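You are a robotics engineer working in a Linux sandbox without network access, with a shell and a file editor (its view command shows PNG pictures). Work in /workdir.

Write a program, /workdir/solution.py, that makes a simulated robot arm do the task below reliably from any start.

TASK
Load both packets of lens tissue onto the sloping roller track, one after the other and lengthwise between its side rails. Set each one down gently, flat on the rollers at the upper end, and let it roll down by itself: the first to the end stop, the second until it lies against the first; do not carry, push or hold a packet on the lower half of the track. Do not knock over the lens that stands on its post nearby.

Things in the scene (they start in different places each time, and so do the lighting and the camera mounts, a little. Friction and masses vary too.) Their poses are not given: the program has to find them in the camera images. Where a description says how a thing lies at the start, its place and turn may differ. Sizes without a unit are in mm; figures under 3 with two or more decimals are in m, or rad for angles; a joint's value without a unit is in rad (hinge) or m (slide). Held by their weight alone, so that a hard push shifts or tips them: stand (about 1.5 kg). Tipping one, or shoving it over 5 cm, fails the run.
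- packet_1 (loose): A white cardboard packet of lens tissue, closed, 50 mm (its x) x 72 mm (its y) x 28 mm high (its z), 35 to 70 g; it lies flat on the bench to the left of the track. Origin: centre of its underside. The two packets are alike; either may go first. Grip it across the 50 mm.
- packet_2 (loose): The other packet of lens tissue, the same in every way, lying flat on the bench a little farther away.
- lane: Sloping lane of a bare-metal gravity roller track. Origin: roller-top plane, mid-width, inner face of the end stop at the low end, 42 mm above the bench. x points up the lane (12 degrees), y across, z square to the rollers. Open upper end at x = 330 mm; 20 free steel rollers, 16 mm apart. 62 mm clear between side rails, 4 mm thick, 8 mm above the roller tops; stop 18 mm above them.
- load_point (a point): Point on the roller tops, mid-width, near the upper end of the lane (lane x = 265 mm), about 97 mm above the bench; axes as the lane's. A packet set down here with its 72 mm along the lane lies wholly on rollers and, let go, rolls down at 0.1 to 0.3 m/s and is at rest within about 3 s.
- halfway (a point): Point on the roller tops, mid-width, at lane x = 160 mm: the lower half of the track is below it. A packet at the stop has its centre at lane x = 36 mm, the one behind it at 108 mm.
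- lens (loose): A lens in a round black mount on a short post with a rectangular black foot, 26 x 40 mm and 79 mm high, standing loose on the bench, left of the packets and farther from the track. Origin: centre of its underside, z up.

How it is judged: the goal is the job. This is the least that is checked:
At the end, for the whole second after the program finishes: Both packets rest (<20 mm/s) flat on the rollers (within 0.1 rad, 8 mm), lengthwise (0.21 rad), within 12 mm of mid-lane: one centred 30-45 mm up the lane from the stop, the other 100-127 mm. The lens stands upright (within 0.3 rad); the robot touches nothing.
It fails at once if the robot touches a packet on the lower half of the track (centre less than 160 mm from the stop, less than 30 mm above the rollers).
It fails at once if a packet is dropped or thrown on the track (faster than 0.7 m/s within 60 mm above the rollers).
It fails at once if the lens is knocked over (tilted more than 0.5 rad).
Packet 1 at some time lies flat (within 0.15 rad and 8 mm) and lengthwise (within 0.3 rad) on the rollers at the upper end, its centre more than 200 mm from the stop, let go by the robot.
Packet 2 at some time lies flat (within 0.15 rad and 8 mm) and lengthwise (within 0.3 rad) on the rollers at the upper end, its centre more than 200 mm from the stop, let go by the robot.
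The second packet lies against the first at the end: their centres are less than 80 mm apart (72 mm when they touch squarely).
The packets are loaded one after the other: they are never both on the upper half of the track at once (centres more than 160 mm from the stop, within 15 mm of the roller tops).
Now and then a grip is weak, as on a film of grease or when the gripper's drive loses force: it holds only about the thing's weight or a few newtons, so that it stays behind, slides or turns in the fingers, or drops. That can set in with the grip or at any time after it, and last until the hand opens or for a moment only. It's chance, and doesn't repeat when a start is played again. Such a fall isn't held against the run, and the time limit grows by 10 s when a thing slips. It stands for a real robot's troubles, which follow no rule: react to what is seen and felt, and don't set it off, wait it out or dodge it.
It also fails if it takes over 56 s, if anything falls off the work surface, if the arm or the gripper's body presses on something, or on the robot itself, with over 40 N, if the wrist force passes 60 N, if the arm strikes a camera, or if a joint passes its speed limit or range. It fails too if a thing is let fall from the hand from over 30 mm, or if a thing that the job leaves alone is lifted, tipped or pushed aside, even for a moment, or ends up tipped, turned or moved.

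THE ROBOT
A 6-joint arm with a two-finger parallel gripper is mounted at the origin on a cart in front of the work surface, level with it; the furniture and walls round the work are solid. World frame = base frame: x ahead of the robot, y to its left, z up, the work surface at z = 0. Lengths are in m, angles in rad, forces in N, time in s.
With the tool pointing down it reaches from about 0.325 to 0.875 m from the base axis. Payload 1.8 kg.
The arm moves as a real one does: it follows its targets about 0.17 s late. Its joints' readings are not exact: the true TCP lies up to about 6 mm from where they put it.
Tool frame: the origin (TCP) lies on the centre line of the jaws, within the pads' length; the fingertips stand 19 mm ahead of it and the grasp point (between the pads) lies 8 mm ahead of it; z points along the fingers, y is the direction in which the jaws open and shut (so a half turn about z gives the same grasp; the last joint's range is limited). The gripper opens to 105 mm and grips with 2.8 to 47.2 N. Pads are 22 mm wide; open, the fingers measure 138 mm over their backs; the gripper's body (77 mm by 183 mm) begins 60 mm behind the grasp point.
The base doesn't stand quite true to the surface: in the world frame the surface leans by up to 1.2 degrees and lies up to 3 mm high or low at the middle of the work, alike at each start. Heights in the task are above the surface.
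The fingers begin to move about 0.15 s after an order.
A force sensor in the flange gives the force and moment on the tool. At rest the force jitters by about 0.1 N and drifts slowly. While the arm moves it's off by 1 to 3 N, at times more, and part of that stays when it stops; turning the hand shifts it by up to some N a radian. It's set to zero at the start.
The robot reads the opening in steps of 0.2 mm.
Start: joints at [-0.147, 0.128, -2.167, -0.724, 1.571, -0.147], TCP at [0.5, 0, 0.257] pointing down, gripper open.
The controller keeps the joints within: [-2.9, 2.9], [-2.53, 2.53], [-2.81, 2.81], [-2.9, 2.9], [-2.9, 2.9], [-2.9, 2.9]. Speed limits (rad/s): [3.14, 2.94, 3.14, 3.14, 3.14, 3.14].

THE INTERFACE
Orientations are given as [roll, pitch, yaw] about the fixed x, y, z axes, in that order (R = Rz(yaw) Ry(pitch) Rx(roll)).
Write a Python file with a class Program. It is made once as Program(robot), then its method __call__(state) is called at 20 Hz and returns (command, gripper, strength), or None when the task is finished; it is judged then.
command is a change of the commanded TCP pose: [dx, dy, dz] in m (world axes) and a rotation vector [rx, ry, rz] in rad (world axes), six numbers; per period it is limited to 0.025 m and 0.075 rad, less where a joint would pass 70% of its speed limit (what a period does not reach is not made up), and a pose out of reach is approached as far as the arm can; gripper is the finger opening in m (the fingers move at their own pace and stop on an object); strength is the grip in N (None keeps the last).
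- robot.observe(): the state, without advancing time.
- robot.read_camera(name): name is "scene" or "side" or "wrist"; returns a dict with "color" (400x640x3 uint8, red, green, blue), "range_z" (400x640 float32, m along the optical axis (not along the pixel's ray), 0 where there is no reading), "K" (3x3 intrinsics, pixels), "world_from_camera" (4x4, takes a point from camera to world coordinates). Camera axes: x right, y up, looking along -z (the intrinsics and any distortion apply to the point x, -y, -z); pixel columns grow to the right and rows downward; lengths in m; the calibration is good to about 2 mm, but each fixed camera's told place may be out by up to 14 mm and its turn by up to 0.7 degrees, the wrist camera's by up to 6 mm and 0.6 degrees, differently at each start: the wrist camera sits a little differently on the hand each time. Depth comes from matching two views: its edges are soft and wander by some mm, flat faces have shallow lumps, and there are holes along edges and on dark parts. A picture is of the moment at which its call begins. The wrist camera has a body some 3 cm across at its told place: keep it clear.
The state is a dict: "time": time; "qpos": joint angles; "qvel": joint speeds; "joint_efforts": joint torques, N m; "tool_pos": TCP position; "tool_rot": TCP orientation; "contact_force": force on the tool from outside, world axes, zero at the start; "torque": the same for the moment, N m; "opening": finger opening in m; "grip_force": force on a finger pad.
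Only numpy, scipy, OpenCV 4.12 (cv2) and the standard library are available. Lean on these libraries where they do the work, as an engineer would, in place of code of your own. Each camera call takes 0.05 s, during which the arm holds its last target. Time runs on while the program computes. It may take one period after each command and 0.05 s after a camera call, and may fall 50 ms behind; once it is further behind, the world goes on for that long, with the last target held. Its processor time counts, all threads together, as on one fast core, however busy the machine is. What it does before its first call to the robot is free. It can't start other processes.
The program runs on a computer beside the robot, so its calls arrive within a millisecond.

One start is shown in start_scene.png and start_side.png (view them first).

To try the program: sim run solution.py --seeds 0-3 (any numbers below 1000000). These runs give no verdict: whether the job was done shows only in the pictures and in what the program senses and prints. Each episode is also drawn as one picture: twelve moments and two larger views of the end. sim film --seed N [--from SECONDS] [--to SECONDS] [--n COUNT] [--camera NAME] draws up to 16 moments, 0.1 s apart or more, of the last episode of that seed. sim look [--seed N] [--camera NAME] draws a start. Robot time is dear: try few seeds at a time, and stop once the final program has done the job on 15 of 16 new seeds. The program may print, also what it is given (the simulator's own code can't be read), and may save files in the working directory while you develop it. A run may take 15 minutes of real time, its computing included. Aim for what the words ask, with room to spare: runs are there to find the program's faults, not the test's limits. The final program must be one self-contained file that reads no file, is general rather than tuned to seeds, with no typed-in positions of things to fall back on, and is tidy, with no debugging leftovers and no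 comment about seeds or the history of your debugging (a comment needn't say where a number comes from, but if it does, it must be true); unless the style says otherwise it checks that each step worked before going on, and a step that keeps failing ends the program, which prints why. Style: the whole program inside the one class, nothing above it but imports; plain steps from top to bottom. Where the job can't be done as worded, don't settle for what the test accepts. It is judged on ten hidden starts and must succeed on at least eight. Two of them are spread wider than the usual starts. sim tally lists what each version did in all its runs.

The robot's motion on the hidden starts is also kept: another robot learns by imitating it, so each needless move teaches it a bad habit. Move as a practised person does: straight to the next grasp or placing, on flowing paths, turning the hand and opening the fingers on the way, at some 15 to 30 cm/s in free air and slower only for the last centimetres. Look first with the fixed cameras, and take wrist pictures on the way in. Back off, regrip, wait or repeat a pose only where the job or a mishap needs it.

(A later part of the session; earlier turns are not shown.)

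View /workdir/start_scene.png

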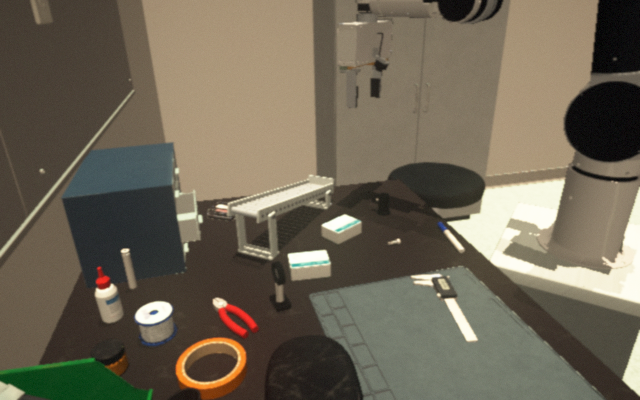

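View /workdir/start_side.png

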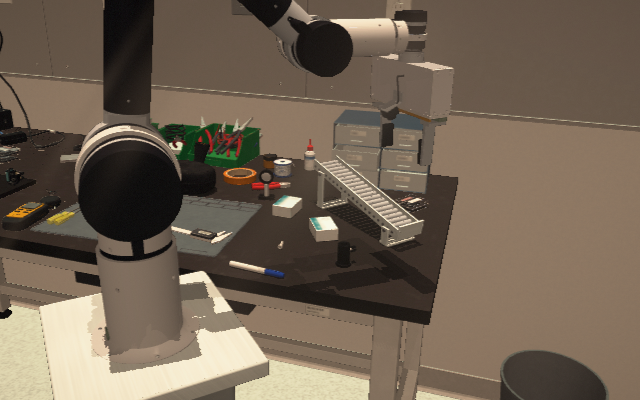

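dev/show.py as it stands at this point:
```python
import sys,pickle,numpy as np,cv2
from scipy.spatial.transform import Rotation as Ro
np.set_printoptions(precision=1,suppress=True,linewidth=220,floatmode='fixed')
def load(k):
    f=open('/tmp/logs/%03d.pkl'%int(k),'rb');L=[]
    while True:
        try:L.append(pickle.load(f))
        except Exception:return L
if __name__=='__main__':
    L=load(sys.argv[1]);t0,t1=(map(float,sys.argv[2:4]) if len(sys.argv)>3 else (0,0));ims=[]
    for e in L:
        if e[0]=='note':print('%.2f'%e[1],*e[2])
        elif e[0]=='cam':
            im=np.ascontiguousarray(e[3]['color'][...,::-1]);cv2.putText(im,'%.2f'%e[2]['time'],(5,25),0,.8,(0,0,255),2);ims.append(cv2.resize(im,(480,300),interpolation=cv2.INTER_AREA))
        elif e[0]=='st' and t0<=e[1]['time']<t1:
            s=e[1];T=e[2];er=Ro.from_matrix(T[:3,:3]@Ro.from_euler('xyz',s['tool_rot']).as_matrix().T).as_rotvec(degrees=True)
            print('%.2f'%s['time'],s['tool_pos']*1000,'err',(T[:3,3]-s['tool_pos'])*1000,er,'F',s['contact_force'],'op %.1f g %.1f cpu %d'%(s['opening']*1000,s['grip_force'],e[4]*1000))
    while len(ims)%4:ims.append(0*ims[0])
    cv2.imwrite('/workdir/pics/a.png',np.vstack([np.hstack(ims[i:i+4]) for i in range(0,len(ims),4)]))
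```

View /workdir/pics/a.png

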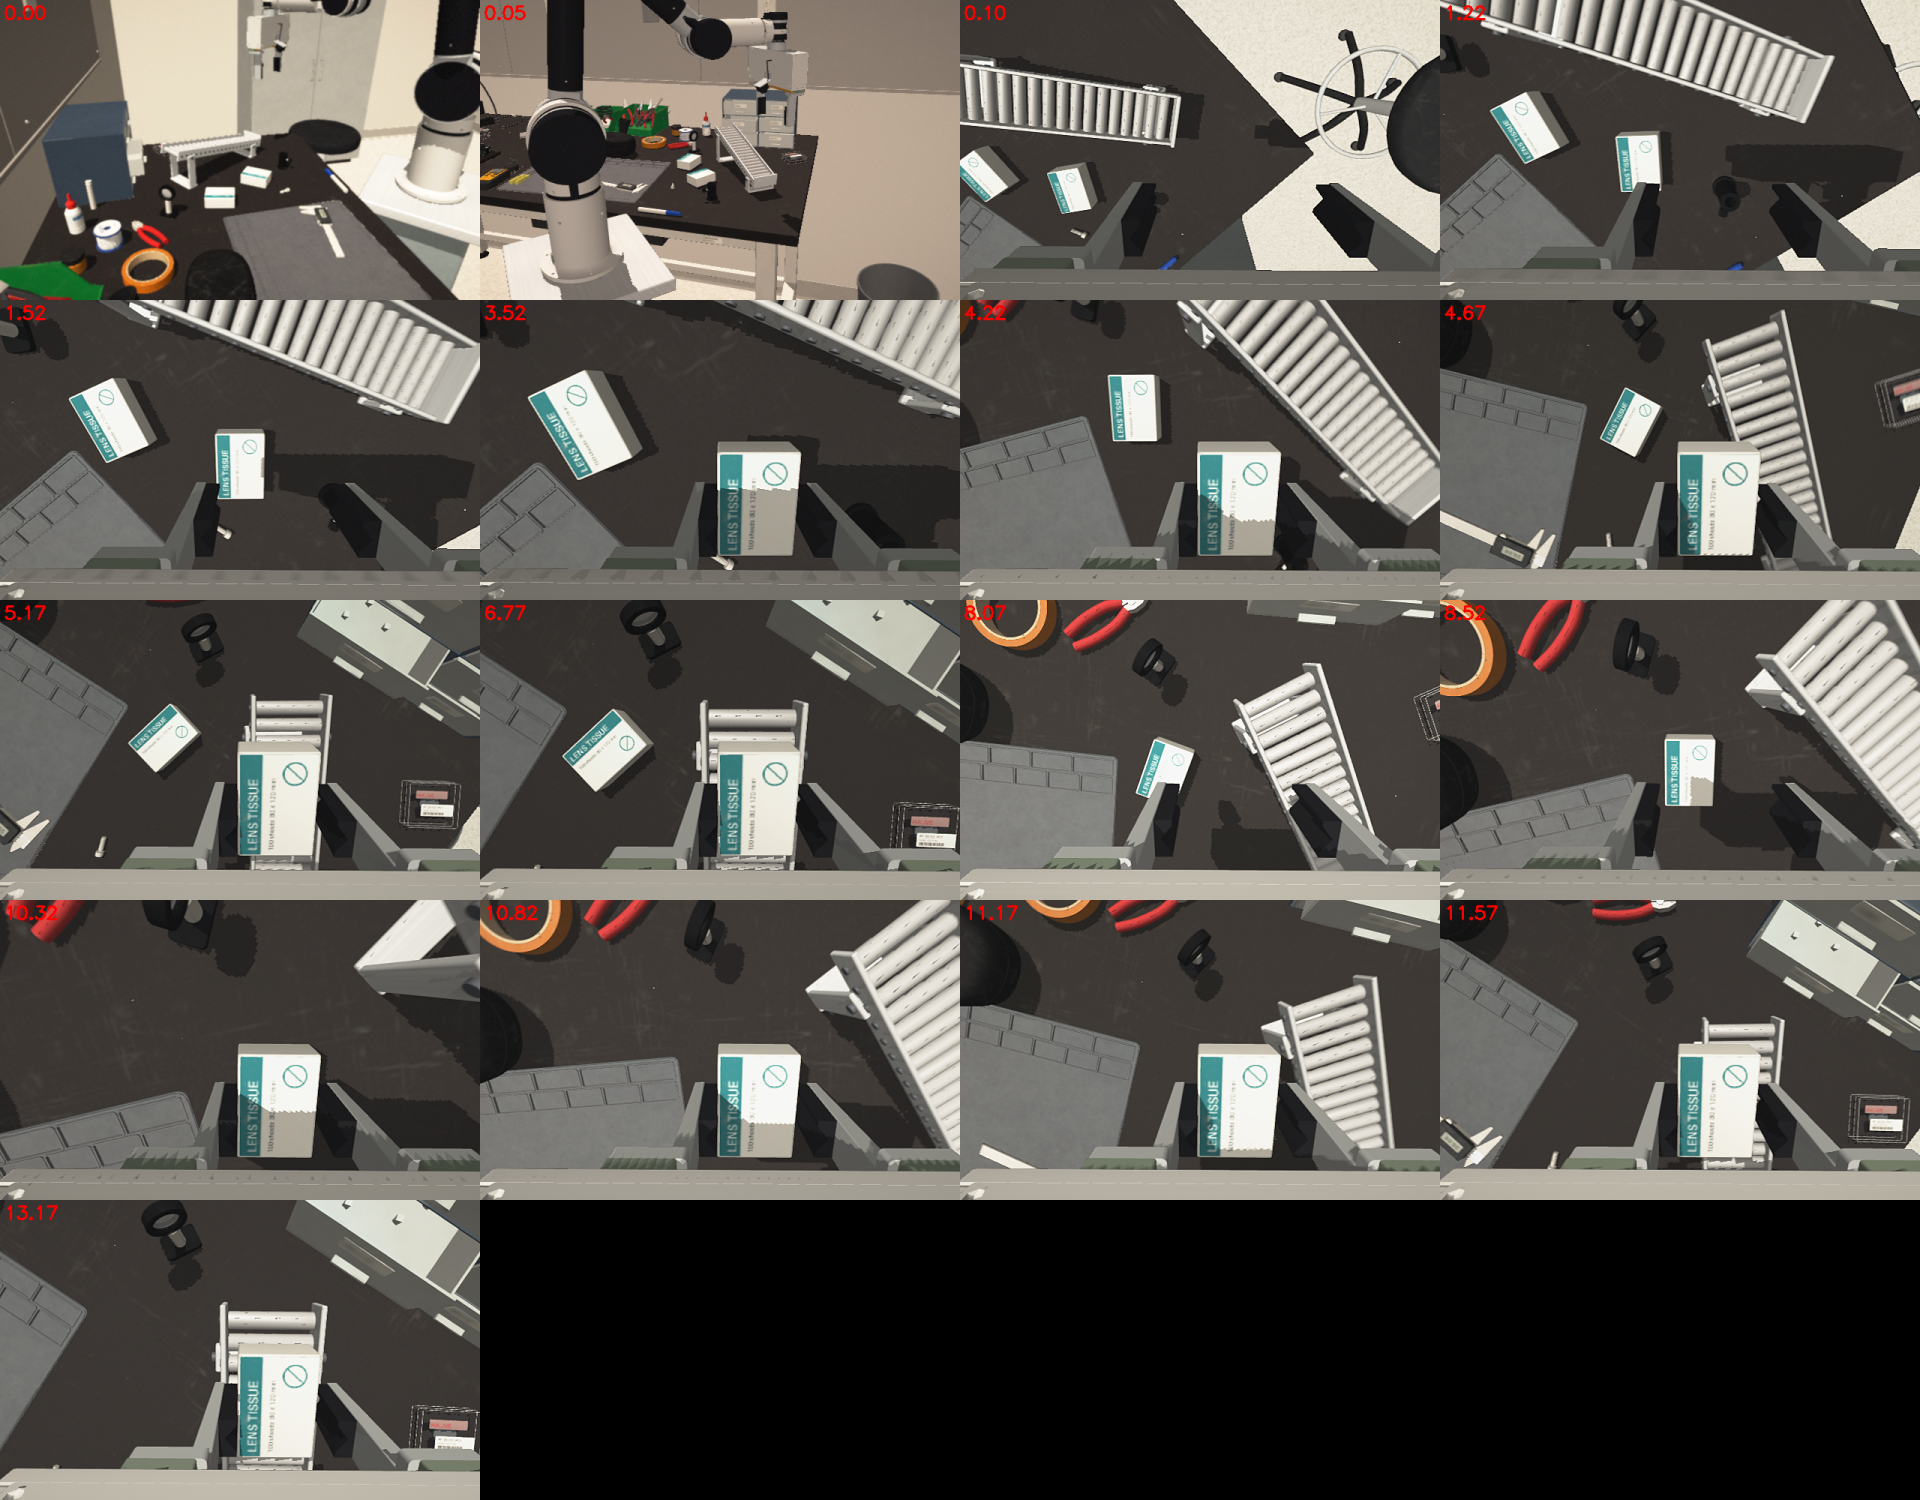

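View /workdir/pics/film_9_2.png

```bash
cd /workdir; python3 dev/show.py 0 9 14 | awk 'NR>20' | cut -c1-140 | awk 'NR%2==0'
```

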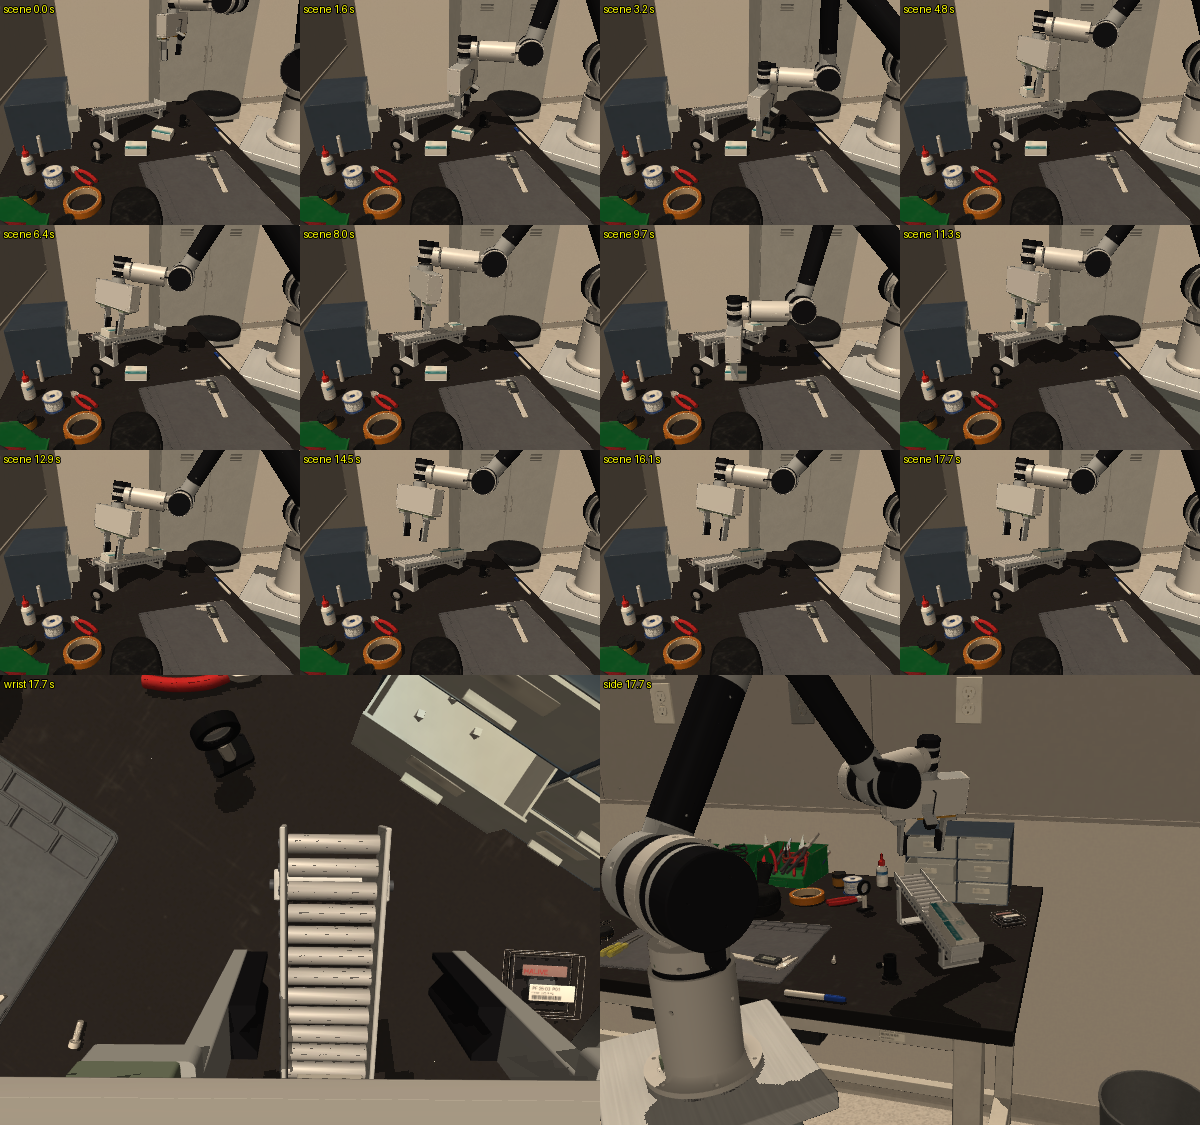

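```text
9.27 [431.5 364.3  35.8] err [-2.7  1.1 -3.7] [-0.0  0.2  0.3] F [ 0.4  0.8 -0.3] op 74.0 g 0.0 cpu 0
9.37 [430.8 365.1  34.6] err [-2.0  0.3 -2.5] [-0.1  0.2  0.1] F [ 0.1  1.2 -0.1] op 69.9 g 0.0 cpu 0
9.47 [430.6 365.6  34.7] err [-1.8 -0.3 -2.6] [-0.1  0.3  0.1] F [0.5 0.9 0.2] op 53.3 g 0.7 cpu 0
9.57 [430.5 365.8  34.7] err [-1.8 -0.5 -2.6] [-0.1  0.3  0.0] F [-0.0  0.3  2.7] op 49.8 g 20.0 cpu 0
9.67 [430.6 366.0  34.7] err [-1.9 -0.6 -2.6] [-0.2  0.3  0.0] F [-0.9 -0.2  5.6] op 49.8 g 20.0 cpu 0
9.77 [430.7 366.0  34.7] err [-1.9 -0.7 -2.6] [-0.2  0.4  0.0] F [-0.8 -0.5  7.1] op 49.8 g 20.0 cpu 0
9.87 [430.7 366.0  34.7] err [-1.9 -0.7 -2.6] [-0.2  0.4  0.0] F [-1.2 -0.6  7.1] op 49.8 g 20.0 cpu 0
9.97 [430.7 366.0  34.7] err [-1.9 -0.7 -0.3] [-0.2  0.4  0.0] F [-1.3 -0.7  7.1] op 49.8 g 20.0 cpu 0
10.07 [430.7 366.0  34.7] err [-2.0 -0.7 10.9] [-0.2  0.4  0.0] F [-1.3 -1.0  6.9] op 49.8 g 20.0 cpu 0
10.17 [430.2 365.7  35.0] err [-1.8 -0.5 29.2] [-0.1  0.3  0.0] F [ 0.7  1.0 -0.1] op 49.8 g 20.0 cpu 0
10.27 [427.8 364.1  41.2] err [ 1.5  0.8 42.3] [ 0.2 -0.3  0.0] F [ 0.3  0.1 -2.0] op 49.8 g 20.0 cpu 0
10.32 lane [561.5, 319.8, 98.7, -0.5, -12.2, 80.8]
10.42 [429.8 365.5  69.0] err [ 1.9 -1.5 33.6] [0.1 0.0 0.5] F [-0.4  0.8  0.2] op 49.8 g 20.0 cpu 0
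10.52 [430.4 366.0  84.2] err [ 5.5 -3.8 37.1] [ 0.6 -0.2  3.1] F [ 0.8  1.3 -1.0] op 49.8 g 20.0 cpu 0
10.62 [429.5 366.0  98.3] err [12.8 -6.4 40.8] [ 1.6 -1.1  6.6] F [ 0.6  1.2 -1.5] op 49.8 g 20.0 cpu 0
10.72 [430.9 365.8 115.5] err [20.4 -9.8 40.3] [ 2.4 -1.7  9.7] F [ 0.3  2.4 -0.7] op 49.8 g 20.0 cpu 0
10.82 held [-3.6, 0.0, 21.6, 179.8, -0.4, 0.0]
10.82 [435.5 363.1 132.5] err [ 27.3 -11.9  37.7] [ 3.0 -2.1 12.1] F [-0.3  0.5 -0.5] op 49.8 g 20.0 cpu 17
10.97 [447.5 358.7 154.9] err [ 29.4 -13.1  26.8] [ 2.8 -2.0 11.9] F [-0.4  2.2 -0.2] op 49.8 g 20.0 cpu 0
11.07 [456.2 355.2 164.9] err [ 36.9 -16.3  24.4] [ 3.1 -2.3 13.1] F [-1.6  1.4  0.3] op 49.8 g 20.0 cpu 0
11.17 held [-3.4, 0.0, 21.6, 179.8, -0.4, 0.0]
11.17 [469.3 350.4 175.0] err [ 41.2 -18.6  17.4] [ 3.0 -2.3 12.4] F [-1.3  2.3 -0.2] op 49.8 g 20.0 cpu 18
11.32 [490.5 341.9 185.7] err [ 37.5 -17.3   4.7] [ 2.1 -1.6  8.7] F [-1.4  1.8 -0.4] op 49.8 g 20.0 cpu 0
11.42 [504.4 337.1 191.9] err [ 39.6 -19.1  -9.0] [ 1.4 -0.9  6.4] F [-0.1  2.4  0.7] op 49.8 g 20.0 cpu 0
11.52 [521.0 331.1 192.3] err [ 34.7 -17.8 -23.0] [ 0.5 -0.2  2.8] F [-0.3  2.0 -0.3] op 49.8 g 20.0 cpu 0
11.57 lane [561.8, 319.8, 98.3, -0.5, -12.2, 81.2]
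11.67 [541.2 321.6 177.9] err [ 18.6  -9.9 -20.9] [ 0.2 -0.2  0.2] F [ 0.2  1.9 -0.8] op 49.8 g 20.0 cpu 0
11.77 [548.6 317.5 166.7] err [ 11.7  -5.2 -18.0] [ 0.2 -0.5 -0.3] F [-0.6  2.5  0.3] op 49.8 g 20.0 cpu 0
11.87 [554.9 315.0 158.0] err [  5.6  -1.5 -14.6] [ 0.0 -0.2 -0.3] F [0.2 1.6 0.1] op 49.8 g 20.0 cpu 0
11.97 [557.7 314.0 149.6] err [ 3.0  0.3 -9.6] [-0.0 -0.2 -0.2] F [-0.4  2.4  0.2] op 49.8 g 20.0 cpu 0
12.07 [559.2 314.1 144.1] err [ 1.6  0.6 -6.2] [-0.0 -0.2 -0.1] F [-0.3  1.9 -0.6] op 49.8 g 20.0 cpu 0
12.17 [560.2 314.5 141.1] err [ 0.6  0.4 -4.0] [-0.1 -0.0 -0.1] F [-0.5  2.7 -0.8] op 49.8 g 20.0 cpu 0
12.27 [560.8 314.7 139.5] err [-0.0  0.5 -3.5] [-0.1  0.0 -0.1] F [-0.3  1.7  0.0] op 49.8 g 20.0 cpu 0
12.37 [561.3 314.8 138.6] err [-0.4  0.6 -3.8] [-0.1  0.1 -0.1] F [-0.8  2.1 -0.2] op 49.8 g 20.0 cpu 0
12.47 [561.6 314.9 137.6] err [-0.6  0.7 -4.0] [-0.1  0.1 -0.1] F [-0.7  1.5 -0.1] op 49.8 g 20.0 cpu 0
12.57 [561.7 315.0 136.2] err [-0.7  0.9 -3.7] [-0.1  0.1 -0.0] F [-0.3  1.8 -0.5] op 49.8 g 20.0 cpu 0
12.67 [561.8 315.0 134.8] err [-0.8  1.0 -3.0] [-0.1  0.1  0.0] F [-0.9  1.7 -0.1] op 49.8 g 20.0 cpu 0
12.77 [561.9 315.1 133.5] err [-0.9  1.0 -1.6] [-0.1  0.0  0.1] F [-0.5  2.1  0.1] op 49.8 g 20.0 cpu 0
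12.87 [562.3 315.2 133.3] err [-1.3  0.8 -1.5] [-0.2  0.1  0.1] F [-1.8  1.7  3.4] op 49.8 g 20.0 cpu 0
12.97 [562.4 315.2 133.3] err [-1.4  0.8 -1.5] [-0.2  0.1  0.1] F [-1.5  1.3  3.0] op 49.8 g 20.0 cpu 0
13.07 [562.3 315.2 133.3] err [-1.3  0.8 -1.5] [-0.2  0.1  0.1] F [-1.4  1.3  2.5] op 49.8 g 20.0 cpu 0
13.17 [562.4 315.2 133.3] err [-1.3  0.8 -1.5] [-0.2  0.1  0.1] F [-1.5  1.4  3.1] op 49.8 g 20.0 cpu 5
13.32 [562.4 315.2 133.3] err [-1.4  0.8 -1.5] [-0.2  0.1  0.1] F [-1.3  1.4  2.7] op 49.8 g 20.0 cpu 0
13.42 [562.3 315.2 133.3] err [-1.3  0.8 -1.4] [-0.2  0.1  0.1] F [-1.1  1.7  0.5] op 54.1 g 0.0 cpu 0
13.52 [562.3 315.2 133.3] err [-1.3  0.8 -1.4] [-0.2  0.1  0.1] F [-0.8  1.8  0.6] op 69.3 g 0.0 cpu 0
13.62 [562.3 315.2 133.2] err [-1.4  0.4  0.8] [-0.2  0.1  0.1] F [-0.6  1.9  1.1] op 73.4 g 0.0 cpu 0
13.72 [562.2 315.2 132.8] err [-1.7 -1.9 12.2] [-0.1  0.1  0.1] F [-0.5  1.7  0.6] op 74.0 g 0.0 cpu 0
13.82 [561.8 315.0 133.0] err [-2.1 -5.8 31.1] [-0.1 -0.1  0.1] F [-0.2  1.8  0.3] op 74.0 g 0.0 cpu 0
13.92 [559.9 314.3 140.4] err [-0.8 -8.3 38.5] [ 0.1 -0.5  0.0] F [-0.1  2.4 -0.8] op 74.0 g 0.0 cpu 0
```

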